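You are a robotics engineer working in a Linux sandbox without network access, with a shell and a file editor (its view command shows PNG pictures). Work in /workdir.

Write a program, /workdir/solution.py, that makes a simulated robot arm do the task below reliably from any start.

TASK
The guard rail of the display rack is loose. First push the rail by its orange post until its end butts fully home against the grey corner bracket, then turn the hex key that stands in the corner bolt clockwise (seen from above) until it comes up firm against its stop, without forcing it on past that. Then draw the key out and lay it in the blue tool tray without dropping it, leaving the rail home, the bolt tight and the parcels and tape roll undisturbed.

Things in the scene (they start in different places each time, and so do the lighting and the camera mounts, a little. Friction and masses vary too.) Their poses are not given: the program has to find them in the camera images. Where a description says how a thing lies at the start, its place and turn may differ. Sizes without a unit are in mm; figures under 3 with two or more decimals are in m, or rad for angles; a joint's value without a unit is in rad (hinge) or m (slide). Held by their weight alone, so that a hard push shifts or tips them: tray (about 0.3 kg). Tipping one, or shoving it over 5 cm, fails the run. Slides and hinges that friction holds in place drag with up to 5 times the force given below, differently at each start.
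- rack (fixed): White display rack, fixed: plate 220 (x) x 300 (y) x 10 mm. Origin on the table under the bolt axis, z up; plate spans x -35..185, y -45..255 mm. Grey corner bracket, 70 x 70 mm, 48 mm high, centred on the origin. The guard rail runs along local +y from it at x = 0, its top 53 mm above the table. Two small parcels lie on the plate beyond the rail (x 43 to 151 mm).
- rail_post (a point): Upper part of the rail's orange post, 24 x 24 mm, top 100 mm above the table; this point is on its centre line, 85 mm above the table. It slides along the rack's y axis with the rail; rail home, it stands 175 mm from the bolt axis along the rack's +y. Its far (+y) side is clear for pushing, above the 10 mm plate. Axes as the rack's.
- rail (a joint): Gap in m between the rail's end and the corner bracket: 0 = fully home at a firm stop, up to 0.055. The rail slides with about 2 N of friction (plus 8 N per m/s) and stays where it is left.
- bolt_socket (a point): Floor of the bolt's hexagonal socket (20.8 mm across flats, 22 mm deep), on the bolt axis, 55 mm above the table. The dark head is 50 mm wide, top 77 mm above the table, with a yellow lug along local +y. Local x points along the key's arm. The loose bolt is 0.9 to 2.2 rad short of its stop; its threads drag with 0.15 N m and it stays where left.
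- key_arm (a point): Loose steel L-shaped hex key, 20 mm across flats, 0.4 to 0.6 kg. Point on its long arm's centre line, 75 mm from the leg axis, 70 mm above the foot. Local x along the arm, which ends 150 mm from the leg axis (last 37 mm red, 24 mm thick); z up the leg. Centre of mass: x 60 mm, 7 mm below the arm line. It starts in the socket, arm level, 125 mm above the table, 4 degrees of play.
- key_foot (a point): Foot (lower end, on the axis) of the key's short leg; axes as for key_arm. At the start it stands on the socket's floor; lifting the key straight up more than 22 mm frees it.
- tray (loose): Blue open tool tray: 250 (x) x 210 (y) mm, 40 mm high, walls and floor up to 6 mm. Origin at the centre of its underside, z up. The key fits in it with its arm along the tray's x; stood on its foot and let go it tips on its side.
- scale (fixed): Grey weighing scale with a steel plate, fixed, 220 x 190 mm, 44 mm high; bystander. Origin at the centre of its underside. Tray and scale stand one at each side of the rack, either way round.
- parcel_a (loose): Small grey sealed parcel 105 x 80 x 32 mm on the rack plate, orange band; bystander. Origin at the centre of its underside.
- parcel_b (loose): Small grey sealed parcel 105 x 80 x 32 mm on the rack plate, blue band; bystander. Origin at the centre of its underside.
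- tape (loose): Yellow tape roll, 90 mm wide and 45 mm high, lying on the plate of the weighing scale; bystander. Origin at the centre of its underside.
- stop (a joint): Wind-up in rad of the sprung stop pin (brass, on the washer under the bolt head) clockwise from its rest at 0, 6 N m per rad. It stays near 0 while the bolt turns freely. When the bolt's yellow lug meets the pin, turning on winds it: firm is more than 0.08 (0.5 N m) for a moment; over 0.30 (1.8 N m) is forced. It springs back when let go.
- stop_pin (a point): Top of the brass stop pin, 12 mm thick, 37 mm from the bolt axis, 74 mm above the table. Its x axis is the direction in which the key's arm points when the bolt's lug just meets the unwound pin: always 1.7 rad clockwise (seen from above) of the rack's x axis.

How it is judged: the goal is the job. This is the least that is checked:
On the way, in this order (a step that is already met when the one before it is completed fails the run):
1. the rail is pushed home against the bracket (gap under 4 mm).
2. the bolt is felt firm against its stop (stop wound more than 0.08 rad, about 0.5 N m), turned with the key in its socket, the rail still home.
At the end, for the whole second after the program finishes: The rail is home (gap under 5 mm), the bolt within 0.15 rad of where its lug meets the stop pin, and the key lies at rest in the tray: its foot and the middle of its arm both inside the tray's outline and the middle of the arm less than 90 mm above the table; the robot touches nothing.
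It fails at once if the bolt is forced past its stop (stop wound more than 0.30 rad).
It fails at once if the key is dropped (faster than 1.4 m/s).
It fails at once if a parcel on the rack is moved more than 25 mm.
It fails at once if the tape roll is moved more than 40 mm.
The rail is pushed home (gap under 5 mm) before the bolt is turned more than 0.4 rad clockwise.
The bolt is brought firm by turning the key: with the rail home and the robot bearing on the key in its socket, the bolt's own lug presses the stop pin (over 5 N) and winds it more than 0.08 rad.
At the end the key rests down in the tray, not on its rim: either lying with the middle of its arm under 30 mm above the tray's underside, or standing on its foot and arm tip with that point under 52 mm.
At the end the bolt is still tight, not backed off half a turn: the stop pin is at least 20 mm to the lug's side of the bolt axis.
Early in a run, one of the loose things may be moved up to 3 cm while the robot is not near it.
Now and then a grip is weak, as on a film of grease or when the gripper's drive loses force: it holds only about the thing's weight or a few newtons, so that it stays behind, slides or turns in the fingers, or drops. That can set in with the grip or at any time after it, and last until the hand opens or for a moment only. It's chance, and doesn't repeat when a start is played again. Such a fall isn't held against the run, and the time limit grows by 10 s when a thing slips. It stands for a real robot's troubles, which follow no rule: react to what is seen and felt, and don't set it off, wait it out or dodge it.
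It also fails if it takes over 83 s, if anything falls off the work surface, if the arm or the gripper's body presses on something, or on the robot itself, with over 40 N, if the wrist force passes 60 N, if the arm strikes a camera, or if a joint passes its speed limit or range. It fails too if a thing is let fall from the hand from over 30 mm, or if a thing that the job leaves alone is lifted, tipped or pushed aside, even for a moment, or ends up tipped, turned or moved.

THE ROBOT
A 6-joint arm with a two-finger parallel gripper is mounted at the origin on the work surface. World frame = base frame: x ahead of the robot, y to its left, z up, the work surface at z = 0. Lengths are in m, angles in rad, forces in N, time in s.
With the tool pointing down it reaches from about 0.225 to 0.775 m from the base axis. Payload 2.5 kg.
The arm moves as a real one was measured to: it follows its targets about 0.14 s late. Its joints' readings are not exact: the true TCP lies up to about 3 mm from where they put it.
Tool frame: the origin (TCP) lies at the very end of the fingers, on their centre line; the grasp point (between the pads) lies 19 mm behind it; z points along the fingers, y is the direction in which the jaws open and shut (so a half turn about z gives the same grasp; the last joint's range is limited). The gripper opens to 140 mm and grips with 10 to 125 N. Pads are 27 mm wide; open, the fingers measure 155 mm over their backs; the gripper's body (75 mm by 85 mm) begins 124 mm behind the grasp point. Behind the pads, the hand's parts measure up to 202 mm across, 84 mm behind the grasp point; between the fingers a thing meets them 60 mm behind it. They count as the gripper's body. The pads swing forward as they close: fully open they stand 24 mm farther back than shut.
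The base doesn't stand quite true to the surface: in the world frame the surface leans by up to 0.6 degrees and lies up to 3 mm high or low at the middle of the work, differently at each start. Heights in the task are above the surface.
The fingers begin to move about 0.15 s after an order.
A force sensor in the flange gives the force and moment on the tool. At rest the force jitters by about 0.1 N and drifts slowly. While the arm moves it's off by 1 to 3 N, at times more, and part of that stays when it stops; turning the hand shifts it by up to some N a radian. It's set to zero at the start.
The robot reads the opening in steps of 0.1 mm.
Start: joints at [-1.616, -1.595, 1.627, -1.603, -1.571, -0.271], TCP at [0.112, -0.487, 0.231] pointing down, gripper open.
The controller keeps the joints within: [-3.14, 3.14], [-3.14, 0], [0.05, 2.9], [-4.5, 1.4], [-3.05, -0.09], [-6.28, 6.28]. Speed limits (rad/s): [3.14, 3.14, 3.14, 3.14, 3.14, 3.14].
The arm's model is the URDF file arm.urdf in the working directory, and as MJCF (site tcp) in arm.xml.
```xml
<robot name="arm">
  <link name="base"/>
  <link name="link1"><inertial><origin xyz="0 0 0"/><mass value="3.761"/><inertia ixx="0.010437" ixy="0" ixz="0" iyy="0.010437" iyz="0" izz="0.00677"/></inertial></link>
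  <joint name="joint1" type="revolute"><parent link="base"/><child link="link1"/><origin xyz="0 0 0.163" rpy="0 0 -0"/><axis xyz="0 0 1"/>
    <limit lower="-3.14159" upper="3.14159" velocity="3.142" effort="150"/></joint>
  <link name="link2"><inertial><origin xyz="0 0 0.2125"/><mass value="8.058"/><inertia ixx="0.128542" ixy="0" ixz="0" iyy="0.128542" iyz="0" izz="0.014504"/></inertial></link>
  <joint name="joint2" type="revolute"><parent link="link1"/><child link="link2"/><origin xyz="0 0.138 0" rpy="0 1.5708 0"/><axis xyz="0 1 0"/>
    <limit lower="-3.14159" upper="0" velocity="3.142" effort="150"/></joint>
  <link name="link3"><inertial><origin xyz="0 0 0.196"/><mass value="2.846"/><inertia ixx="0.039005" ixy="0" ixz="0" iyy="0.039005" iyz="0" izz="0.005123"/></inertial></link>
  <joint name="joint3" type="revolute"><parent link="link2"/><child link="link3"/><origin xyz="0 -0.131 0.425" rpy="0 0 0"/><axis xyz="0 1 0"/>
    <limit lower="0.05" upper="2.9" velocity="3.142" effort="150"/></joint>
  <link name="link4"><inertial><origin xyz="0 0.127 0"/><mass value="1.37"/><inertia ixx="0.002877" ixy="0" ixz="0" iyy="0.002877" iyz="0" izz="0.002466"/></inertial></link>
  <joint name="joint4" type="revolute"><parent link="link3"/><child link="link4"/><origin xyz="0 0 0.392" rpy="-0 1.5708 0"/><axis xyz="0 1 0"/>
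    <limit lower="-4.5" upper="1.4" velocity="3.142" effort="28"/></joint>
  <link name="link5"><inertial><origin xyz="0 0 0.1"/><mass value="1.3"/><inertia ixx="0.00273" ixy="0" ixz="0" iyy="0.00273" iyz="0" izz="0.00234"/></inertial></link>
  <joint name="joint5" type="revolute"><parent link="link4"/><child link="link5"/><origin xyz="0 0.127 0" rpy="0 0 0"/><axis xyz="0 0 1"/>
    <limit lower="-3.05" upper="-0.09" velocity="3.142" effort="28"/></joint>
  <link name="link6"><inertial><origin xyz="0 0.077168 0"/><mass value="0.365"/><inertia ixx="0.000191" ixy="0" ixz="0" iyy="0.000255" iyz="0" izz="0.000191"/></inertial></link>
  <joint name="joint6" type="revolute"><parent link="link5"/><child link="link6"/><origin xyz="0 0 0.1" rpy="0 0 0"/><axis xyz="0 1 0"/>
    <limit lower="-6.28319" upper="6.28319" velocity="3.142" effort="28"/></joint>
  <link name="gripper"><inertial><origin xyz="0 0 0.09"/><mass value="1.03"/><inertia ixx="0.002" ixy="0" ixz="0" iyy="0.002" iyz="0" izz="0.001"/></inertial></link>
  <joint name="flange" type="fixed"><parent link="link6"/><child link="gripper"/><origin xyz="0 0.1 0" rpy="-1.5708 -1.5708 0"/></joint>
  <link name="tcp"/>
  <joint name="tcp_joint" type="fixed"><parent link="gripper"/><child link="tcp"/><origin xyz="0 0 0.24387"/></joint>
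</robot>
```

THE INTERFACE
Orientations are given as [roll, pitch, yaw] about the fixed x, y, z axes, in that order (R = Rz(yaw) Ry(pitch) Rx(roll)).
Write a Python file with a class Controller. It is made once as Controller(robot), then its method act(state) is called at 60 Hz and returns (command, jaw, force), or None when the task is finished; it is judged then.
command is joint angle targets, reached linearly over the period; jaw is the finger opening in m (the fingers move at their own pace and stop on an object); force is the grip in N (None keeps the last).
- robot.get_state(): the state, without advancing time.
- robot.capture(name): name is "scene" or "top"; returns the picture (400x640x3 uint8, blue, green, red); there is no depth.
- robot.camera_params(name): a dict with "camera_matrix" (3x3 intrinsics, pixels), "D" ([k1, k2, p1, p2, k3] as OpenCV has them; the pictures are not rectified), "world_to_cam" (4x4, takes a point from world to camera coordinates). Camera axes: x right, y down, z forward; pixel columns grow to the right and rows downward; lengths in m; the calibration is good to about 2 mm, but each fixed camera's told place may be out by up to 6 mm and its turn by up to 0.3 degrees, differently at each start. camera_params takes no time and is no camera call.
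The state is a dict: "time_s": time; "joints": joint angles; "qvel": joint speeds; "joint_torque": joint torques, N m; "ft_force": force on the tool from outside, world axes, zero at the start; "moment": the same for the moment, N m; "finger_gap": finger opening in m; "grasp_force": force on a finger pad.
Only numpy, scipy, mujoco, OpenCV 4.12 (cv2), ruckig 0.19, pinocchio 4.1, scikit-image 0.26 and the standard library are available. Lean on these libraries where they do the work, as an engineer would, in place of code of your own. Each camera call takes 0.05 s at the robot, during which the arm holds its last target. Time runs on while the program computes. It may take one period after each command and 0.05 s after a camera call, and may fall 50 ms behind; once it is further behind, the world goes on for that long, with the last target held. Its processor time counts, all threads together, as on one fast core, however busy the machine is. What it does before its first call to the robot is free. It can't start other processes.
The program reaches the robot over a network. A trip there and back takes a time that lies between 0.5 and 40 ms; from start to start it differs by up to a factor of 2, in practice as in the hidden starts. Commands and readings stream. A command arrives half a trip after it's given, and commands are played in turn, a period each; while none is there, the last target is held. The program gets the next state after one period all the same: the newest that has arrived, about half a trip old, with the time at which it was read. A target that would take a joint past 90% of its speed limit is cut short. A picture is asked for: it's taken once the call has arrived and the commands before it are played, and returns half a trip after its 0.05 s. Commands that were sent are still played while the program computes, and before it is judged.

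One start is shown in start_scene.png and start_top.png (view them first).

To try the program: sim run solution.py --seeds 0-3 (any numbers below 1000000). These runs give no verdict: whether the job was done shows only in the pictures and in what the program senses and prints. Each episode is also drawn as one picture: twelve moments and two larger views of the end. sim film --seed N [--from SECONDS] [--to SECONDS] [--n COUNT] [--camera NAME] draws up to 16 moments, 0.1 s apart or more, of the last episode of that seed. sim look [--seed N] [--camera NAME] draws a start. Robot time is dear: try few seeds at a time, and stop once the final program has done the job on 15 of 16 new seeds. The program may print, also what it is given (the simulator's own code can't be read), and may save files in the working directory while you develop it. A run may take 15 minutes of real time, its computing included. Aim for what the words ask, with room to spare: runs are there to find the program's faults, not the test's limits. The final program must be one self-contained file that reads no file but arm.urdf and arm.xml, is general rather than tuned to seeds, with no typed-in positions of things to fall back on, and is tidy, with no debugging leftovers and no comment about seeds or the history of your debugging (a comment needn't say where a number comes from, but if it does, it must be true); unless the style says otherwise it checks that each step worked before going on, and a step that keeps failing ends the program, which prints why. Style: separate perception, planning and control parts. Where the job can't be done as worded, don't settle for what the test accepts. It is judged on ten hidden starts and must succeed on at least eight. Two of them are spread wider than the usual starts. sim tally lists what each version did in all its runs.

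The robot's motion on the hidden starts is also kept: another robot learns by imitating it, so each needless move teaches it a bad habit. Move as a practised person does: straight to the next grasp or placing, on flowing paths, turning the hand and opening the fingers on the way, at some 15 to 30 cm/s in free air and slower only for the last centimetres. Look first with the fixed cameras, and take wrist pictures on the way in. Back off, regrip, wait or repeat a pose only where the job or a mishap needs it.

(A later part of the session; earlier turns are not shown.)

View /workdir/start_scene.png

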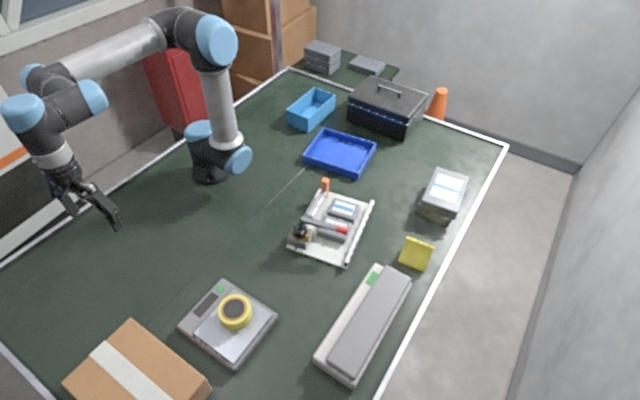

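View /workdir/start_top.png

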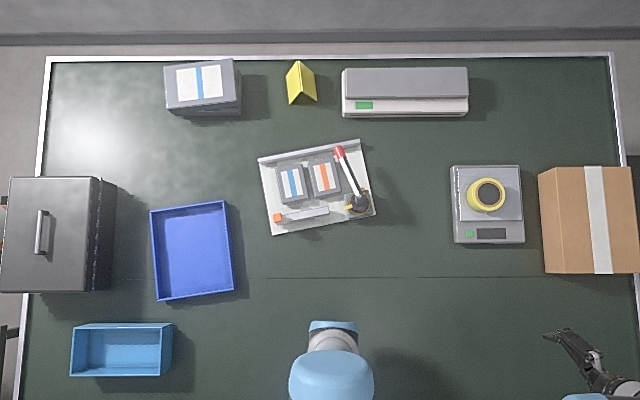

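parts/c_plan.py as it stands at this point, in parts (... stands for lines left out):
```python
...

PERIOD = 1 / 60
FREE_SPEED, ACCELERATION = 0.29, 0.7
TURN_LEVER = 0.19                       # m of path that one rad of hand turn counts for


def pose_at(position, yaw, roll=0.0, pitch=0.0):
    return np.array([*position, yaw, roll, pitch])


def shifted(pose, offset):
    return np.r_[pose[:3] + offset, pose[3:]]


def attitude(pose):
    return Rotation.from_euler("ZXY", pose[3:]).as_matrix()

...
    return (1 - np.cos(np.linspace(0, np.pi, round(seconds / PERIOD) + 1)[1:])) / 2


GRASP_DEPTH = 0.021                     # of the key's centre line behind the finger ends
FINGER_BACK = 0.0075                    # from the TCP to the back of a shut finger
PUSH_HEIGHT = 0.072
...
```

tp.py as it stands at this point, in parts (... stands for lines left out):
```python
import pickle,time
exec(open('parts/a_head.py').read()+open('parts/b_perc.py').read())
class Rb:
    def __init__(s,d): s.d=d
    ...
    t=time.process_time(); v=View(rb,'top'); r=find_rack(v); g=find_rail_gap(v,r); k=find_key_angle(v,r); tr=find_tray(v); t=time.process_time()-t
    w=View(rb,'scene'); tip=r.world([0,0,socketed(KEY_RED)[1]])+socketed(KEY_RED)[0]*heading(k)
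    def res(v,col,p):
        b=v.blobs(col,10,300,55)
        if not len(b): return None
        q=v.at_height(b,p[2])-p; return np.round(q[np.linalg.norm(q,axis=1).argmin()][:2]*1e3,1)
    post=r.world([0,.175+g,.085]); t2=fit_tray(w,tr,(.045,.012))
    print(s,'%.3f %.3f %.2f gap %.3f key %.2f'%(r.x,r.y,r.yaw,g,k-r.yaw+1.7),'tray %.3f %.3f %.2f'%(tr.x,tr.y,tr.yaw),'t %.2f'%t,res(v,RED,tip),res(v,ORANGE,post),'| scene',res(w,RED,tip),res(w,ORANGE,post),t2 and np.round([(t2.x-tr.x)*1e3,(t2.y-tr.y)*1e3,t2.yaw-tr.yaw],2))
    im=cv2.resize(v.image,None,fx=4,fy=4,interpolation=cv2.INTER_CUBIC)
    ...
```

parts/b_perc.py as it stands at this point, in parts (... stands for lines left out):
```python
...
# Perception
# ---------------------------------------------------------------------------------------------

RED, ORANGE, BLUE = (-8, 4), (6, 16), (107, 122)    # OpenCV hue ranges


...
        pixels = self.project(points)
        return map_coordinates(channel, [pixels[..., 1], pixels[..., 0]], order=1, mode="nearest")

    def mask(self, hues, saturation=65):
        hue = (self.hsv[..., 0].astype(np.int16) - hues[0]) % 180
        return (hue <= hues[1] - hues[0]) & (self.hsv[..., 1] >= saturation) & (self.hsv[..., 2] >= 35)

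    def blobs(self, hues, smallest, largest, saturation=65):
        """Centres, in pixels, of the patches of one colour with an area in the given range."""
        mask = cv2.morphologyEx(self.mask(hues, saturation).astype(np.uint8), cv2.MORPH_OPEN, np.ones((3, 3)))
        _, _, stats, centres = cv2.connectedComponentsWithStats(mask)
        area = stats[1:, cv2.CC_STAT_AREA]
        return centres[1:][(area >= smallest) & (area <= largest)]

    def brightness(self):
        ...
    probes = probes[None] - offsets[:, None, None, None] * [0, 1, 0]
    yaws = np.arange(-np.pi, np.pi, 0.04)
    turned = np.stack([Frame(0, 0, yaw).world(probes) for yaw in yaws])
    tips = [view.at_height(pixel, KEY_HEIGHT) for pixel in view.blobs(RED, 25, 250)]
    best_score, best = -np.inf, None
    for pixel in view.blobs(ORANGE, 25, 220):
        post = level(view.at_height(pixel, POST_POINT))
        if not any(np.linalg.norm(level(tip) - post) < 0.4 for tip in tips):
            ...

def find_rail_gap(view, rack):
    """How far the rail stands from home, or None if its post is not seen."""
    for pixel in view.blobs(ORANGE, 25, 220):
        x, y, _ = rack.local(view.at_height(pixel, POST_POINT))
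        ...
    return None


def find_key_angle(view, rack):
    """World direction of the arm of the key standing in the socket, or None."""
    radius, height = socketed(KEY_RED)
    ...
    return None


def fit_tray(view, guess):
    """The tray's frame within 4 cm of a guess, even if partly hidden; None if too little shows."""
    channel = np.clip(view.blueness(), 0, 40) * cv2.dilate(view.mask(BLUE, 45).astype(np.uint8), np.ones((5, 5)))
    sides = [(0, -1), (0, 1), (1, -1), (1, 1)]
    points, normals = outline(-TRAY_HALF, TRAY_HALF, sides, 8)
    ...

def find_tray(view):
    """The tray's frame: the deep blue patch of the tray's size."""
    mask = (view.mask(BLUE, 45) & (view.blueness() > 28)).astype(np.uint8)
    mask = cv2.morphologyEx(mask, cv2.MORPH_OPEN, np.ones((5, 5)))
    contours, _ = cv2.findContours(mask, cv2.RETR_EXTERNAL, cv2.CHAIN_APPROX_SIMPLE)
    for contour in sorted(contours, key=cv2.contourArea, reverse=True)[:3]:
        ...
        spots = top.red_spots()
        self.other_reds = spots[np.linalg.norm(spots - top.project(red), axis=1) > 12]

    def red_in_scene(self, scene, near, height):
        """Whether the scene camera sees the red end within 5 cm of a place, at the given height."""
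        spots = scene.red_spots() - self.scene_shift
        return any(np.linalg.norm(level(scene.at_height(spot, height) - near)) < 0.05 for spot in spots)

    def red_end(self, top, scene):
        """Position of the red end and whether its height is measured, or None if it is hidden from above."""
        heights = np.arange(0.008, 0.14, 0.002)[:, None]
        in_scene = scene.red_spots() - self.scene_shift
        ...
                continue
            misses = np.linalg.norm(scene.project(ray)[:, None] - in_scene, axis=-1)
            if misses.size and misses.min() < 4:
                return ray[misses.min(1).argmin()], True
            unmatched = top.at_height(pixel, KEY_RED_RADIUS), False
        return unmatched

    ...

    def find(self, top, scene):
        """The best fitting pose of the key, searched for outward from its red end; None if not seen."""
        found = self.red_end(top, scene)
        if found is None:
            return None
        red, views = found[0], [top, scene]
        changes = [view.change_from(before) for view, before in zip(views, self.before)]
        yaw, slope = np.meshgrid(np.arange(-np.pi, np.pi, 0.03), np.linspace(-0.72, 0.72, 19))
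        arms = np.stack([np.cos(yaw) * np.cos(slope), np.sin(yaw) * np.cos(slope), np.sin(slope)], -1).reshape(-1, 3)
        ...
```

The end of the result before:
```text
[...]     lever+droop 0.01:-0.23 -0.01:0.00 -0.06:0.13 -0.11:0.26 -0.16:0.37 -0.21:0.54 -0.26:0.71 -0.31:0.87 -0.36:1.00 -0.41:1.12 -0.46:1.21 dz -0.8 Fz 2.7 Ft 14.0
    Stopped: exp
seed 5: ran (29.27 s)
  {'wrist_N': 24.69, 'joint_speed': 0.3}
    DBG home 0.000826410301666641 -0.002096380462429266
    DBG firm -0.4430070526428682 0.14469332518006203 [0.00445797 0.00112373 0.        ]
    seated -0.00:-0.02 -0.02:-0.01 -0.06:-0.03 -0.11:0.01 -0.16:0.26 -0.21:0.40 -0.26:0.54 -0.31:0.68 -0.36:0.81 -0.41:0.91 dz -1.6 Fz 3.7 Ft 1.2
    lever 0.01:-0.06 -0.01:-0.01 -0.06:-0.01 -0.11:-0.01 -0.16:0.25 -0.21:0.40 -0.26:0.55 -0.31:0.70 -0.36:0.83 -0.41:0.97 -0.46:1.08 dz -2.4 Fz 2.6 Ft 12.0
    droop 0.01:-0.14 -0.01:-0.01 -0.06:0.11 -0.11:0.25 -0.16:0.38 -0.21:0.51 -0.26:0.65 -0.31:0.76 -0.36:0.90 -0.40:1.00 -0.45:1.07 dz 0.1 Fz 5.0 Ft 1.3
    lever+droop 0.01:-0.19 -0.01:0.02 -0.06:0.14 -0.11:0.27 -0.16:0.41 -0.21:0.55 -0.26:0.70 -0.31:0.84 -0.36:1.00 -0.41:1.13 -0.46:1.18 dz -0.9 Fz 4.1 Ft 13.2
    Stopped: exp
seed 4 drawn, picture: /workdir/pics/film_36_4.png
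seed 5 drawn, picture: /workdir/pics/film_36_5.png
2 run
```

```bash
cd /workdir; python - <<'E'
p='parts/c_plan.py';t=open(p).read()
t=t[:t.index('GRASP_DEPTH = ')]
t=t.replace('''TURN_LEVER = 0.19                       # m of path that one rad of hand turn counts for
''','''TURN_LEVER = 0.19                       # m of path that one rad of hand turn counts for
WRIST = 0.344                           # from the TCP back to the point that moments are read about
FINGER_BACK = 0.0075                    # from the TCP to the back of a shut finger
OPEN_JAW = 0.058
GRASP_DEPTH = 0.021                     # of the key's centre line behind the finger ends
PUSH_HEIGHT = 0.072
TRAVEL_HEIGHT = 0.175                   # finger ends clear of the key standing in the bolt
LAY_ROLL, LAY_PITCH = 0.52, 0.41        # key leaning well past its balance, foot and tip equally low
''')
t+='''def push_pose(rack, gap, height=PUSH_HEIGHT):
    """Shut fingers with their back against the post, the rail being `gap` from home."""
    return pose_at(rack.world([0, POST_HOME + POST_HALF + FINGER_BACK + gap, height]), rack.yaw)


def square_grasp(point, angle, droop):
    """Fingers square across a point of the key's arm."""
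    pose = pose_at(point, angle, pitch=droop)
    return shifted(pose, -GRASP_DEPTH * attitude(pose)[:, 2])


def socket_grasp(centre, angle, droop):
    """Fingers at the centre of mass of the key in the socket; `centre` is the foot of the bolt axis."""
    radius, height = socketed(KEY_BALANCE, droop)
    return square_grasp(centre + radius * heading(angle) + height * UP, angle, droop)


@dataclass
class Laying:
    """How the key is set down in the tray."""
    pose: np.ndarray                    # of the hand when the key should touch
    red: np.ndarray                     # where the red end should come to lie
    lean: np.ndarray                    # direction in which the key falls over, or zero
    margin: float                       # height above `pose` from which to feel for the floor


def tray_heading(tray, angle, wrist_lead=0.0):
    """The way along the tray for the key to point: the shorter turn, unless the arm would be cramped."""
    def cost(option):
        reach = np.linalg.norm(tray.world([0, 0, 0]) + wrist_lead * heading(option))
        return abs(option - angle) + 20 * max(0.0, 0.42 - reach, reach - 0.74)

    first = nearest(tray.yaw, angle, np.pi)
    return min(first, first - np.pi * np.sign(first - angle), key=cost)


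def leaning_laying(tray, angle, along=KEY_BALANCE):
    """For a key held leg down: set it on foot and tip, leaning towards the middle of the table."""
    direction = tray_heading(tray, angle, WRIST * np.sin(LAY_PITCH))
    forward, left = heading(direction), heading(direction + np.pi / 2)
    side = np.sign(left[1] * tray.y)
    lean = -side * left
    pose = pose_at(tray.world([0, 0, TRAY_FLOOR + 0.026]) - 0.012 * (forward + lean), direction,
                   side * LAY_ROLL, LAY_PITCH)
    pose = shifted(pose, (along - KEY_BALANCE) * attitude(pose)[:, 0])
    return Laying(pose, tray.world([0, 0, TRAY_FLOOR + KEY_RED_RADIUS]) + 0.065 * forward, lean, 0.028)


def flat_laying(tray, key, along, grasp):
    """For a key picked up lying on its side: set it down the same way, its arm level."""
    angle = bearing(key.arm)
    turn = Frame(0, 0, tray_heading(tray, angle) - angle)
    middle = (key.point(KEY_ARM) + key.foot) / 2
    floor = tray.world([0, 0, TRAY_FLOOR])
    pose = pose_at(floor + turn.world(level(key.point(along) - middle)) + 0.004 * UP, grasp[3] + turn.yaw,
                   pitch=np.arcsin(key.arm[2]) * np.cos(grasp[3] - angle))
    return Laying(pose, floor + turn.world(level(key.red - middle)) + KEY_RED_RADIUS * UP, np.zeros(3), 0.055)


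def clutter_height(points, rack, tray, margin):
    """Height of the tallest part of the rack or tray within `margin` of any of the points."""
    parts = [(*PLATE_LOW, *PLATE_HIGH, PLATE_HEIGHT), (-0.043, -0.043, 0.043, 0.043, 0.077),
             (-0.012, 0.035, 0.012, POST_HOME, 0.053), (0.043, 0.0, *PLATE_HIGH, 0.055),
             (-POST_HALF, POST_HOME - POST_HALF, POST_HALF, POST_HOME + POST_HALF, POST_TOP)]
    on_rack = rack.local(points)[:, :2]
    heights = [part[4] for part in parts
               if ((on_rack > np.array(part[:2]) - margin) & (on_rack < np.array(part[2:4]) + margin)).all(1).any()]
    outside = (np.abs(tray.local(points)[:, :2]) - TRAY_HALF).max(1)
    if (np.abs(outside + 0.003) < margin + 0.003).any():
        heights.append(TRAY_HEIGHT)
    return max(heights, default=0.0)


def plan_pickup(key, rack, tray, yaw, skip):
    """Grasp of a fallen key, the height from which to feel the way down, and how to lay it.

    The place on the arm is the one nearest the centre of mass with room for the fingers,
    leaving out the `skip` best.
    """
    angle = bearing(key.arm)
    fingers = Frame(0, 0, angle).world([[x, y, 0] for x in (-0.013, 0, 0.013)
                                        for y in (-OPEN_JAW / 2 - 0.004, OPEN_JAW / 2 + 0.004)])

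    def cost(along):
        blocked = clutter_height(key.point(along) + fingers, rack, tray, 0.009) - key.point(along)[2]
        return abs(along - KEY_BALANCE) + 5 * max(blocked, 0.0)

    along = sorted(np.arange(0.030, 0.106, 0.015), key=cost)[skip]
    point = key.point(along)
    if key.leg[2] < -0.75:
        grasp = square_grasp(point, nearest(angle, bearing(point)), -np.arcsin(key.arm[2]))
        laying = leaning_laying(tray, grasp[3], along)
    else:
        grasp = pose_at(point - GRASP_DEPTH * UP, nearest(angle, nearest(yaw, bearing(point)), np.pi))
        laying = flat_laying(tray, key, along, grasp)
    return grasp, max(point[2] + 0.022, clutter_height(point + fingers, rack, tray, 0.025) + 0.012), laying


def carry_path(start, laying, height, rack, start_speed, end_speed):
    """Straight up, across without passing over the parcels, and down to just above the tray."""
    goal = shifted(laying.pose, laying.margin * UP)
    first, last = start.copy(), goal.copy()
    first[2] = last[2] = height
    a, b = rack.local(first[:3]), rack.local(last[:3])
    corners, rounding = [first, last], [0.02, 0.09]
    beside = PLATE_HIGH[1] / 2
    if min(a[1], b[1]) < beside < max(a[1], b[1]):
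        share = (beside - a[1]) / (b[1] - a[1])
        if a[0] + share * (b[0] - a[0]) > -0.05:
            via = first + share * (last - first)
            via[:3] = rack.world([-0.07, beside, height])
            corners, rounding = [first, via, last], [0.02, 0.16, 0.09]
    return plan_path([start, *corners, goal], rounding, start_speed=start_speed, end_speed=end_speed,
                     last=(0.006, end_speed))


def out_of_view(place, yaw, other_side=False):
    """A pose from which the arm does not hide a place from the cameras."""
    swing = 0.85 if (bearing(place) > 0.3) != other_side else -0.85
    return pose_at(0.36 * heading(bearing(place) + swing) + 0.22 * UP, yaw)


def rests_in_tray(key, tray):
    """Whether the whole key is within the walls, with its foot and tip down below the rim."""
    ends = tray.local([key.foot, key.point(0), key.point(KEY_ARM)])
    return bool((np.abs(ends[:, :2]) < TRAY_HALF - 0.003).all() and (ends[[0, 2], 2] < TRAY_HEIGHT).all())


'''
open(p,'w').write(t)

p='parts/b_perc.py';t=open(p).read()
a=t.index('def find_key_angle');b=t.index('def fit_tray')
t=t[:a]+'''def find_key_angle(view, rack, shift=0.0):
    """World direction of the arm of the key standing in the socket, or None."""
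    radius, height = socketed(KEY_RED)
    for pixel in view.red_spots() - shift:
        arm = level(view.at_height(pixel, height)) - rack.world([0, 0, 0])
        if abs(np.linalg.norm(arm) - radius) < 0.015:
            return bearing(arm)
    return None


'''+t[b:]
t=t.replace("for pixel in view.blobs(RED, 25, 250)]","for pixel in view.red_spots()]")
t=t.replace("RED, ORANGE, BLUE = (-8, 4), (6, 16), (107, 122)    # OpenCV hue ranges","ORANGE, BLUE = (6, 16), (107, 122)      # OpenCV hue ranges")
t=t.replace('''    def mask(self, hues, saturation=65):
        hue = (self.hsv[..., 0].astype(np.int16) - hues[0]) % 180
        return (hue <= hues[1] - hues[0]) & (self.hsv[..., 1] >= saturation) & (self.hsv[..., 2] >= 35)

    def blobs(self, hues, smallest, largest, saturation=65):
        """Centres, in pixels, of the patches of one colour with an area in the given range."""
        mask = cv2.morphologyEx(self.mask(hues, saturation).astype(np.uint8), cv2.MORPH_OPEN, np.ones((3, 3)))
''','''    def mask(self, hues, saturation):
        return cv2.inRange(self.hsv, (hues[0], saturation, 35), (hues[1], 255, 255)) // 255

    def orange_spots(self):
        """Centres, in pixels, of orange patches of about the post's size."""
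        mask = cv2.morphologyEx(self.mask(ORANGE, 60), cv2.MORPH_OPEN, np.ones((3, 3)))
''').replace("(area >= smallest) & (area <= largest)","(area >= 20) & (area <= 220)").replace("view.blobs(ORANGE, 25, 220)","view.orange_spots()")
t=t.replace("view.mask(BLUE, 45).astype(np.uint8)","view.mask(BLUE, 45)").replace('''    mask = (view.mask(BLUE, 45) & (view.blueness() > 28)).astype(np.uint8)
    mask = cv2.morphologyEx(mask, cv2''','''    mask = cv2.morphologyEx(view.mask(BLUE, 45) * (view.blueness() > 28), cv2''')
t=t.replace('''    def red_in_scene(self, scene, near, height):
        """Whether the scene camera sees the red end within 5 cm of a place, at the given height."""
        spots = scene.red_spots() - self.scene_shift
        return any(np.linalg.norm(level(scene.at_height(spot, height) - near)) < 0.05 for spot in spots)
''','''    def red_near(self, scene, place):
        """Whether the scene camera sees the red end within a few centimetres of a place."""
        spots = scene.red_spots() - self.scene_shift
        return any(np.linalg.norm(scene.at_height(spot, place[2]) - place) < 0.045 for spot in spots)
''')
t=t.replace('''"""Position of the red end and whether its height is measured, or None if it is hidden from above."""''','''"""Position of the red end, taken to be on the table if only seen from above; else None."""''')
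t=t.replace("argmin()], True","argmin()]").replace("KEY_RED_RADIUS), False","KEY_RED_RADIUS)")
t=t.replace('''        found = self.red_end(top, scene)
        if found is None:
            return None
        red, views = found[0], [top, scene]
''','''        red, views = self.red_end(top, scene), [top, scene]
        if red is None:
            return None
''')
open(p,'w').write(t)
E
cat > parts/d_ctrl.py <<'E'
# ---------------------------------------------------------------------------------------------
# Control
#
# Steps are generators: each sets the hand's targets and yields once per period.
# ---------------------------------------------------------------------------------------------

ATTEMPTS = 4
TIME_LIMIT = 82.0
FIRM_GRIP, LIGHT_GRIP = 100.0, 15.0
PAD_STIFFNESS = 27000.0                 # N of grip per m that the pads are squeezed
GRIPPER_MOMENT = 1.03 * 9.81 * 0.19     # of its own weight about the wrist, when held level
YIELDING = 0.0008                       # m/s that the hand gives way per N
HOME_FORCE = 15.0                       # above the most that the rail can drag
SEATING_FORCE = 9.0                     # keeps the key down in its socket while it is turned
TURNING_DROOP = 0.09                    # lifts the key's tip above the height of the tape roll
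THREAD_DRAG = 0.15
FIRM_TORQUE = 0.135 * STOP_STIFFNESS    # on top of the threads' drag: past firm, far from forced
SET_DOWN_FORCE, SET_DOWN_SPEED = 9.0, 0.03


class Mishap(Exception):
    """A step went wrong in a way that another try may put right."""


class Hand:
    """Targets and readings of the hand, and its basic moves."""

    def __init__(self, state):
        self.arm = Arm()
        self.joints = np.array(state["joints"], float)
        self.pose = self.arm.pose(self.joints)
        self.jaw, self.grip = state["finger_gap"], 40.0
        self.wrenches = deque(maxlen=12)
        self.zero = np.zeros(6)
        self.read(state)

    def read(self, state):
        self.time, self.gap, self.squeeze = state["time_s"], state["finger_gap"], state["grasp_force"]
        self.position, rotation = self.arm.forward(state["joints"])
        self.axis = rotation[:, 2]
        own_weight = GRIPPER_MOMENT * np.cross(self.axis, UP)
        self.wrenches.append(np.r_[state["ft_force"], state["moment"] - own_weight])
        self.wrench = np.mean(list(self.wrenches)[-3:], axis=0) - self.zero

    def command(self):
        self.joints = self.arm.inverse(self.pose, self.joints)
        return self.joints, self.jaw, self.grip

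    def tare(self):
        self.zero = np.mean(self.wrenches, axis=0)
        self.wrench = np.zeros(6)

    def load_at(self, point):
        """Force at a point below the wrist, and the torque about the vertical through it.

        The level part of the force is worked out from the moments, which drift far less.
        """
        lever = self.position + WRIST * self.axis - point
        lift, moment = self.wrench[2] * UP, self.wrench[3:]
        side = np.cross(UP, moment + np.cross(lever, lift)) / lever[2]
        return side + lift, moment[2] + np.cross(lever, side)[2]

    def is_empty(self):
        return self.gap < 0.009

    def holds_firmly(self):
        return not self.is_empty() and self.gap < 0.032 and self.squeeze > 0.5 * self.grip

    def wait(self, seconds):
        for _ in range(round(seconds / PERIOD)):
            yield

    def follow(self, path):
        for pose in path:
            self.pose = pose.copy()
            yield

    def move(self, *poses, **options):
        yield from self.follow(plan_path([self.pose, *poses], **options))

    def open_fingers(self):
        self.jaw = OPEN_JAW
        deadline = self.time + 0.8
        while self.gap < OPEN_JAW - 0.012 and self.time < deadline:
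            yield

    def touch_down(self, force, lowest, speed):
        """Go down until something bears `force` or to the height `lowest`; returns whether it touched."""
        while self.wrench[2] < force:
            if self.pose[2] <= lowest:
                return False
            self.pose[2] -= speed * np.clip(1.2 - self.wrench[2] / force, 0.3, 1.0) * PERIOD
            yield
        return True


class Job:
    """The steps of the task, in order, each with its check and its recovery."""

    def __init__(self, robot, hand):
        self.robot, self.hand = robot, hand
        self.rack = self.tray = self.finder = None
        self.rail_gap = None
        self.centre = None                      # foot of the bolt axis, corrected by touch
        self.angle = self.stop = None           # of the key's arm: now, and at the stop
        self.droop = KEY_DROOP
        self.drag = 2 * THREAD_DRAG             # until it has been felt

    def run(self):
        self.survey()
        yield from self.push_rail()
        yield from self.tighten_bolt(self.leave_post())
        yield from self.stow_key()

    # ----- looking

    def look(self, camera):
        return View(self.robot, camera)

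    def survey(self):
        for _ in range(ATTEMPTS):
            top = self.look("top")
            self.rack, self.tray = find_rack(top), find_tray(top)
            if self.rack is None or self.tray is None:
                continue
            self.rail_gap, angle = find_rail_gap(top, self.rack), find_key_angle(top, self.rack)
            if self.rail_gap is None or angle is None:
                continue
            self.rack.yaw = wrap(self.rack.yaw)
            self.centre = self.rack.world([0, 0, 0])
            self.stop = self.rack.yaw + STOP_ANGLE
            self.angle = nearest(angle, self.stop + np.pi / 2)
            radius, height = socketed(KEY_RED)
            red = self.centre + radius * heading(angle) + height * UP
            self.finder = KeyFinder(top, self.look("scene"), red)
            return
        raise Failure("the rack, its post, the key and the tray were not all found in the pictures")

    def update_tray(self, top):
        """The tray is loose and may have been moved since it was first seen."""
        self.tray = fit_tray(top, self.tray) or fit_tray(self.look("scene"), self.tray) or self.tray

    def clear_view(self, place, other_side=False):
        hand = self.hand
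        via = lifted(hand.pose, max(hand.pose[2], TRAVEL_HEIGHT))
        if other_side:
            via = pose_at(0.42 * heading(bearing(place)) + hand.pose[2] * UP, hand.pose[3])
        yield from hand.move(via, out_of_view(place, hand.pose[3], other_side), rounding=[0.03])
        yield from hand.wait(0.15)

    # ----- the rail

    def push_rail(self):
        for _ in range(ATTEMPTS):
            try:
                return (yield from self.push_post())
            except Mishap as mishap:
                print("Rail:", mishap)
            yield from self.hand.move(self.leave_post()[0])
            yield from self.clear_view(self.hand.pose)
            self.rail_gap = find_rail_gap(self.look("top"), self.rack) or self.rail_gap
        raise Failure("the rail could not be pushed home")

    def push_post(self):
        hand, rack, gap = self.hand, self.rack, self.rail_gap
        back, home = heading(rack.yaw + np.pi / 2), push_pose(rack, 0.0)[:3]
        speed = 0.06
        hand.jaw = 0.0
        yield from hand.move(push_pose(rack, gap + 0.030, TRAVEL_HEIGHT), push_pose(rack, gap + 0.030),
                             push_pose(rack, gap + 0.014), rounding=[0.08, 0.03], end_speed=speed)
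        hand.tare()
        offset = None                           # of the post as touched from the post as seen
        while (force := hand.load_at(hand.position + 0.02 * UP)[0] @ back) < HOME_FORCE:
            reached, ordered = (hand.position - home) @ back, (hand.pose[:3] - home) @ back
            if offset is None and force > 1.2 and reached < gap + 0.016:
                offset = reached + 0.002 - gap
            if ordered < -0.028:
                raise Mishap("no firm stop was felt")
            near_home = ordered < (0.015 if offset is None else offset + 0.005)
            speed = max(0.016 if near_home else 0.06, speed - ACCELERATION * PERIOD)
            hand.pose[:3] -= back * speed * PERIOD
            yield
        reached = (hand.position - home) @ back
        if offset is None or reached > offset + 0.004:
            raise Mishap("it stopped short of the bracket")
        self.centre = rack.world([0, reached + 0.003, 0])
        print("DBG home %.4f %.4f" % (offset, reached))

    def leave_post(self):
        """Poses that take the fingers off the post and then up."""
        clear = shifted(self.hand.pose, 0.014 * heading(self.rack.yaw + np.pi / 2))
        return [clear, lifted(clear, TRAVEL_HEIGHT)]

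    # ----- the bolt

    def tighten_bolt(self, via=()):
        hand = self.hand
        yield from self.reach_key(via)
        for _ in range(ATTEMPTS):
            try:
                yield from self.grip_key()
                return (yield from self.turn_key())
            except Mishap as mishap:
                print("Bolt:", mishap)
            missed = hand.is_empty()
            yield from hand.open_fingers()
            if missed:
                yield from self.clear_view(self.centre)
                angle = find_key_angle(self.look("top"), self.rack)
                if angle is None:
                    raise Failure("the key is no longer seen in the bolt")
                self.angle = nearest(angle, self.stop + np.pi / 2)
                yield from self.reach_key()
            else:
                self.angle = max(self.angle, self.stop)
                yield from hand.move(self.fresh_grasp())
        raise Failure("the key could not be gripped and the bolt turned firm")

    def fresh_grasp(self):
        """Grasp of the key as it hangs in the socket by itself."""
        self.centre, self.droop = level(self.centre), KEY_DROOP
        return socket_grasp(self.centre, self.angle, self.droop)

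    def reach_key(self, via=()):
        """Come down over the key in the socket, opening the fingers on the way."""
        hand, grasp = self.hand, self.fresh_grasp()
        above = lifted(grasp, TRAVEL_HEIGHT if via else min(hand.pose[2], TRAVEL_HEIGHT))
        rounding = [0.007, 0.06, 0.04] if via else [0.04]
        for _ in hand.move(*via, above, grasp, rounding=rounding, last=(0.015, 0.10)):
            if hand.pose[2] > POST_TOP + 0.01:
                hand.jaw = OPEN_JAW
            yield

    def socket_load(self):
        return self.hand.load_at(self.centre + SOCKET_MIDDLE * UP)

    def comply(self, droop, rise=None):
        """One period on the key, giving way sideways; it is pressed into the socket unless a `rise` is given."""
        velocity = np.clip(YIELDING * (self.socket_load()[0] - SEATING_FORCE * UP), -0.03, 0.03)
        if rise is not None:
            velocity[2] = rise
        self.centre = self.centre + velocity * PERIOD
        self.droop += np.clip(6 * (droop - self.droop), -0.25, 0.25) * PERIOD
        self.hand.pose = socket_grasp(self.centre, self.angle, self.droop)
        yield

    def grip_key(self):
        hand = self.hand
        hand.jaw, hand.grip = 0.0, LIGHT_GRIP
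        yield from hand.wait(0.25)
        hand.tare()
        deadline = hand.time + 1.3
        while not (hand.grip == FIRM_GRIP and hand.holds_firmly()):
            if hand.time > deadline or hand.is_empty():
                raise Mishap("the fingers did not get a firm hold of the key")
            if hand.gap < 0.032 and hand.squeeze > 0.5 * LIGHT_GRIP:
                hand.grip = min(FIRM_GRIP, hand.grip + 250 * PERIOD)
            yield from self.comply(KEY_DROOP, rise=0.0)

    def check_grip(self):
        if not self.hand.holds_firmly():
            raise Mishap("the grip gave way")
        if self.centre[2] < -0.007:
            raise Mishap("the fingers slid on the key")

    def turn_key(self):
        """Turn until the stop is felt firm, then ease back until the key is slack in its socket."""
        first, speed = self.angle - self.stop, 0.0
        free_running, drag = [], max(self.drag, THREAD_DRAG)
        while True:
            self.check_grip()
            short, torque = self.angle - self.stop, self.socket_load()[1]
            if 0.05 < short < min(0.6, first - 0.3):
                free_running.append(torque)
                drag = self.drag = np.median(free_running)
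            missing = FIRM_TORQUE + drag - torque
            if missing < 0 or short < -0.6:
                break
            wanted = min(1.0, 0.5 + 2.0 * short) if short > 0 else min(0.5, 0.18 + missing)
            speed = min(wanted, speed + 2.5 * PERIOD)
            self.angle -= speed * PERIOD
            yield from self.comply(TURNING_DROOP)
        print("DBG firm short %.2f drag %.2f" % (short, drag), self.rack.local(self.centre).round(4))
        if short > 0:
            raise Mishap("the key bound before the stop")
        if missing > FIRM_TORQUE / 4:
            raise Mishap("the key turned past the stop without coming firm")
        for angle in self.angle - short * ease(0.35 - 0.9 * short):
            self.angle = angle
            yield from self.comply(TURNING_DROOP)
        self.check_grip()

    # ----- the key

    def stow_key(self):
        step, pickups = self.draw_key(), 0
        for attempt in range(ATTEMPTS + 1):
            try:
                yield from step
                break
            except Mishap as mishap:
                print("Key:", mishap)
            yield from self.hand.open_fingers()
            if self.left_in_socket():
                step = self.redraw_key()
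                continue
            key = yield from self.search_key()
            if rests_in_tray(key, self.tray):
                break
            step, pickups = self.pick_up(key, pickups // 2), pickups + 1
        else:
            raise Failure("the key could not be laid in the tray")
        if attempt > 0:
            yield from self.recheck_rail()

    def draw_key(self):
        hand = self.hand
        self.update_tray(self.look("top"))
        speed, free = 0.0, SOCKET_DEPTH + 0.008
        while self.centre[2] < free:
            if hand.is_empty():
                raise Mishap("it slipped from the fingers at the socket")
            if hand.wrench[2] < -30:
                raise Mishap("it is stuck in the socket")
            speed = min(0.05, speed + 0.2 * PERIOD)
            yield from self.comply(0.0, rise=speed)
        yield from self.lay_key(leaning_laying(self.tray, self.angle), hand.pose[2] + 0.055, speed)

    def lay_key(self, laying, height, speed):
        hand = self.hand
        path = carry_path(hand.pose, laying, height, self.rack, speed, SET_DOWN_SPEED)
        for i, _ in enumerate(hand.follow(path)):
            if hand.is_empty():
                yield from hand.follow(braking(path[i:]))
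                raise Mishap("it slipped from the fingers on the way")
            yield
        supported = yield from self.set_down(laying)
        yield from self.release(laying)
        if not (supported and self.finder.red_near(self.look("scene"), laying.red)):
            raise Mishap("it is not clear that it lies in the tray")

    def set_down(self, laying):
        """Lower the key until the tray bears it; returns whether that happened at the right height."""
        hand = self.hand
        lowest, highest = laying.pose[2] - 0.016, laying.pose[2] + 0.010
        hand.tare()
        touched = yield from hand.touch_down(SET_DOWN_FORCE, lowest, SET_DOWN_SPEED)
        print("DBG touch %.4f of %.4f" % (hand.position[2], laying.pose[2]), touched)
        if touched and hand.position[2] > highest:
            # One end touched early: ease the grip so that the key can swivel and settle.
            hand.jaw = hand.gap + max(hand.squeeze - LIGHT_GRIP, 0.0) / PAD_STIFFNESS
            yield from hand.wait(0.3)
            touched = yield from hand.touch_down(1.6 * SET_DOWN_FORCE, lowest, SET_DOWN_SPEED)
            print("DBG seat %.4f" % hand.position[2], touched)
        return touched and hand.position[2] < highest

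    def release(self, laying):
        """Open slowly, so that a leaning key sinks onto its side along the lower finger, and withdraw."""
        hand = self.hand
        start, gap = hand.pose.copy(), hand.gap
        rise = 0.0
        for share in ease(1.0 if laying.lean.any() else 0.4):
            hand.jaw = gap + share * (OPEN_JAW - gap)
            rise += 0.002 * max(hand.wrench[2] - SET_DOWN_FORCE, 0.0) * PERIOD
            hand.pose = shifted(start, 0.026 * share ** 2 * laying.lean + rise * UP)
            yield
        yield from hand.wait(0.12)
        clear = shifted(hand.pose, 0.03 * attitude(hand.pose)[:, 2])
        yield from hand.move(clear, lifted(clear, 0.15), rounding=[0.02])

    # ----- after a slip

    def left_in_socket(self):
        """Whether the key still stands in the bolt under the hand; if so its angle is updated."""
        if np.linalg.norm(level(self.hand.pose[:3] - self.centre)) > 0.15:
            return False
        angle = find_key_angle(self.look("scene"), self.rack, self.finder.scene_shift)
        if angle is None or abs(wrap(angle - self.stop)) > 0.25:
            return False
        self.angle = max(nearest(angle, self.stop), self.stop)
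        return True

    def redraw_key(self):
        """Gripping the key again can disturb the bolt, so it is felt firm once more."""
        yield from self.tighten_bolt()
        yield from self.draw_key()

    def search_key(self):
        place = self.hand.pose[:3].copy()
        for other_side in (False, True):
            yield from self.clear_view(place, other_side)
            top = self.look("top")
            key = self.finder.find(top, self.look("scene"))
            if key is not None:
                self.update_tray(top)
                print("DBG key", key)
                return key
        raise Failure("the key slipped away and cannot be seen")

    def pick_up(self, key, skip):
        """Take the key from where it is and lay it in the tray."""
        hand = self.hand
        elbow = self.rack.local(key.point(0))
        if np.linalg.norm(elbow[:2]) < 0.03 and elbow[2] > POST_TOP and key.leg[2] < -0.75:
            self.angle = nearest(bearing(level(key.red) - self.rack.world([0, 0, 0])), self.stop + np.pi / 2)
            return (yield from self.redraw_key())
        grasp, cautious, laying = plan_pickup(key, self.rack, self.tray, hand.pose[3], skip)
        yield from hand.move(lifted(grasp, max(TRAVEL_HEIGHT, cautious + 0.05)), lifted(grasp, cautious),
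                             rounding=[0.04], end_speed=0.025, last=(0.005, 0.025))
        hand.tare()
        if (yield from hand.touch_down(5.0, grasp[2] - 0.005, 0.025)):
            yield from hand.move(lifted(hand.pose, hand.position[2] + 0.004))
        hand.jaw, hand.grip = 0.0, LIGHT_GRIP
        for tick in range(round(1.1 / PERIOD)):
            if tick * PERIOD > 0.6:
                hand.grip = min(FIRM_GRIP, hand.grip + 250 * PERIOD)
            force = hand.load_at(hand.position)[0]
            hand.pose[:3] += YIELDING * (level(force) + max(force[2] - 3, 0.0) * UP) * PERIOD
            yield
        if not hand.holds_firmly():
            raise Mishap("the fingers did not get a firm hold of it")
        yield from self.lay_key(laying, max(TRAVEL_HEIGHT, hand.pose[2] + 0.07), 0.0)

    def recheck_rail(self):
        """A falling key may have knocked the rail."""
        gap = find_rail_gap(self.look("top"), self.rack)
        if gap is not None and gap > 0.006:
            self.rail_gap = gap
            yield from self.hand.move(lifted(self.hand.pose, TRAVEL_HEIGHT))
            yield from self.push_rail()
            yield from self.hand.move(*self.leave_post(), rounding=[0.007])


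class Controller:
    def __init__(self, robot):
        self.hand = Hand(robot.get_state())
        self.steps = Job(robot, self.hand).run()

    def act(self, state):
        self.hand.read(state)
        try:
            if self.hand.time > TIME_LIMIT:
                raise Failure("time ran out")
            next(self.steps)
        except StopIteration:
            print("Done: rail home, bolt firm, key in the tray.")
            return None
        except Failure as failure:
            print("Stopped:", failure)
            return None
        return self.hand.command()
E
python - <<'E'
p='/workdir/parts/c_plan.py';t=open(p).read()
t=t.replace('''def attitude(''','''def lifted(pose, height):
    return np.r_[pose[:2], height, pose[3:]]


def attitude(''');open(p,'w').write(t)
p='/workdir/parts/w_log.py';t=open(p).read()
t=t.replace("h.actual,","h.arm.pose(st['joints']),");open(p,'w').write(t)
t=open('/workdir/tp.py').read()
t=t.replace("b=v.blobs(col,10,300,55)","b=v.red_spots() if col is RED else v.orange_spots()").replace("tiles=[]","RED=0\ntiles=[]").replace(",(.045,.012))",")");open('/workdir/tp.py','w').write(t)
E
python tp.py | cut -c1-170; ./go.sh 6-9; python pl.py logs/s6.pkl pics/p1.png 6 30
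```

View /workdir/pics/p1.png

```text
0 0.573 -0.114 -0.22 gap 0.048 key 1.60 tray 0.408 -0.319 0.03 t 0.19 [ 5.9 -1.9] [-1.1  0.2] | scene [-10.8   6.6] [-8.7  3. ] [-18.34   3.19   0.  ]
1 0.600 0.024 0.20 gap 0.033 key 1.61 tray 0.446 -0.403 0.14 t 0.15 [2.8 0.3] [-1.3 -0.3] | scene [  7.2 -10.2] [  9.  -11.4] [ 1.378e+01 -5.390e+00 -1.000e-02]
2 0.484 -0.207 -0.18 gap 0.041 key 1.26 tray 0.503 0.365 -0.05 t 0.13 [ 3.6 -2.6] [-0.2  0. ] | scene [-8.6  3.4] [-6.   0.8] [-11.32  15.13   0.  ]
3 0.519 -0.060 0.04 gap 0.027 key 1.85 tray 0.417 0.440 0.11 t 0.14 [2.8 0.5] [-0.4 -0. ] | scene [-2.4 -2. ] [ 0.7 -2.5] None
4 0.582 -0.094 -0.19 gap 0.043 key 2.04 tray 0.512 0.431 -0.00 t 0.13 [3.6 0.5] [-1.1  0.2] | scene [-1.2  5.6] [-1.4  2.8] None
5 0.577 -0.067 -0.10 gap 0.026 key 0.96 tray 0.417 -0.295 0.05 t 0.15 [ 1.7 -1.8] [ 0.4 -0. ] | scene [-4.7 -1.5] [-1.  -3.1] [ 1.26 -1.27  0.  ]
6 0.456 -0.023 -0.05 gap 0.057 key 1.80 tray 0.482 0.423 0.09 t 0.13 [3.8 0.2] [ 2.8 -0.1] | scene [0.8 2.4] [ 6.8 -2.9] None
7 0.533 -0.037 -0.12 gap 0.034 key 1.94 tray 0.422 -0.406 -0.14 t 0.16 [3.  0.3] [-0.3  0. ] | scene [-3.1  4.9] [-0.5 -0.3] [-4.08  6.76  0.  ]
8 0.520 -0.053 0.12 gap 0.050 key 1.04 tray 0.429 0.358 -0.14 t 0.13 [ 3.3 -1.9] [0.3 0. ] | scene [ 5.3 -0.6] [ 14.4 -15.2] None
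9 0.588 -0.112 0.12 gap 0.046 key 0.95 tray 0.398 -0.329 0.11 t 0.13 [ 3.8 -2.8] [0.1 0. ] | scene [-13.9   3.2] [-7.4 -0.6] [-7.49  7.6   0.  ]
10 0.587 -0.121 -0.16 gap 0.040 key 1.45 tray 0.356 -0.374 -0.00 t 0.12 [ 3.9 -1.7] [ 0.1 -0. ] | scene [ 2.5 10.4] [3.9 5. ] [2.05 5.63 0.01]
11 0.495 -0.103 -0.20 gap 0.029 key 2.14 tray 0.511 0.383 -0.05 t 0.12 [2.2 0.5] [ 0.2 -0. ] | scene [ 1.  -7.1] [ 3.1 -9.5] [ 1.66 -1.83 -0.03]
12 0.503 -0.130 -0.14 gap 0.035 key 2.06 tray 0.566 0.326 -0.13 t 0.13 [2.8 0.6] [-0.7  0.1] | scene [ 0.9 -2. ] [  7.5 -10.3] [ 9.26 -8.73 -0.  ]
13 0.587 -0.060 -0.11 gap 0.027 key 2.08 tray 0.451 0.434 0.08 t 0.13 [4.3 1.2] [ 0.6 -0.1] | scene [-7.2 -0.3] [-4.6 -7.4] [ 0.53  6.56 -0.01]
14 0.578 -0.102 0.16 gap 0.044 key 1.50 tray 0.389 0.288 0.06 t 0.13 [ 4.5 -0.2] [0.7 0.1] | scene [-4.3  7. ] [ 3.5 -6.1] [-1.039e+01  7.390e+00 -1.000e-02]
15 0.571 -0.063 -0.21 gap 0.041 key 1.49 tray 0.365 -0.328 0.08 t 0.12 [ 4.8 -2.1] [ 0.1 -0. ] | scene [-1.1  1.5] [ 4.2 -7.8] [ 4.43 -3.02 -0.  ]
16 0.455 -0.058 -0.07 gap 0.044 key 0.97 tray 0.494 0.365 -0.11 t 0.12 [ 2.5 -2.6] [ 0.9 -0.1] | scene [ 2.1 10.8] [11.9  1.8] [13.59 13.43 -0.02]
17 0.574 -0.119 -0.06 gap 0.030 key 1.86 tray 0.342 -0.401 0.13 t 0.12 [3.1 0.3] [ 0.7 -0. ] | scene [ 7.4 -5.8] [ 12.8 -17.2] [ 8.55 -5.07  0.01]
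18 0.439 -0.146 -0.18 gap 0.052 key 1.51 tray 0.398 -0.397 0.13 t 0.13 [ 1.9 -0.7] [-0.2  0. ] | scene [-1.3  5.8] [10.6 -5.4] [ 3.85  1.57 -0.01]
19 0.464 -0.155 -0.19 gap 0.034 key 1.31 tray 0.348 0.428 0.09 t 0.13 [ 0.6 -0.4] [-0.5  0.1] | scene [-14.6  -2.6] [-8.8 -6.7] None
20 0.480 -0.028 0.01 gap 0.039 key 1.81 tray 0.441 -0.331 0.06 t 0.13 [3.6 0.4] [0.7 0. ] | scene [ 2.2 -1. ] [ 7.7 -7.3] [-4.61  2.9  -0.  ]
21 0.583 -0.079 -0.19 gap 0.044 key 2.15 tray 0.342 0.293 -0.08 t 0.13 [4.4 1.2] [ 0.3 -0.1] | scene [-6.   1.6] [-5.3 -7.2] [-11.04   5.09   0.  ]
22 0.436 -0.017 0.06 gap 0.039 key 0.97 tray 0.488 0.464 0.06 t 0.13 [ 2.3 -1.8] [1.  0.1] | scene [-7.3  7.9] [1.4 0.9] None
23 0.571 -0.087 -0.18 gap 0.045 key 1.84 tray 0.505 -0.305 0.12 t 0.13 [ 4.  -0.2] [-1.   0.2] | scene [-5.2 11.3] [ 0.7 -3.2] [-3.690e+00  1.761e+01  1.000e-02]
seed 6: ran (25.7 s, 0.05 s of it while the program computed)
  {'wrist_N': 22.58, 'joint_speed': 0.43}
    DBG home 0.0018 0.0021
    Bolt: the fingers slid on the key
    DBG firm short -0.60 drag 0.43 [ 0.0014 -0.0019 -0.0012]
    Bolt: the key turned past the stop without coming firm
    DBG firm short -0.60 drag 0.43 [ 0.0003 -0.0024 -0.0011]
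    DBG touch 0.0326 of 0.0320 True
    Done: rail home, bolt firm, key in the tray.
seed 7: ran (19.97 s)
  {'wrist_N': 22.56, 'joint_speed': 0.34}
    DBG home 0.0038 0.0005
    DBG firm short -0.47 drag 0.19 [ 0.0027 -0.0013 -0.0017]
    DBG touch 0.0288 of 0.0320 True
    Done: rail home, bolt firm, key in the tray.
seed 8: ran (19.5 s)
  {'wrist_N': 21.99, 'joint_speed': 0.28}
    DBG home 0.0042 0.0010
    DBG firm short -0.41 drag 0.24 [ 0.0014  0.0024 -0.0016]
    DBG touch 0.0321 of 0.0320 True
    Done: rail home, bolt firm, key in the tray.
seed 9: ran (18.98 s, 0.05 s of it while the program computed)
  {'wrist_N': 22.32, 'joint_speed': 0.4}
    DBG home 0.0003 -0.0029
    DBG firm short -0.49 drag 0.24 [-0.0051 -0.0066 -0.0013]
    DBG touch 0.0325 of 0.0320 True
    Done: rail home, bolt firm, key in the tray.
seed 6 drawn, picture: /workdir/pics/film_40_6.png
seed 7 drawn, picture: /workdir/pics/film_40_7.png
seed 8 drawn, picture: /workdir/pics/film_40_8.png
seed 9 drawn, picture: /workdir/pics/film_40_9.png
4 run
```

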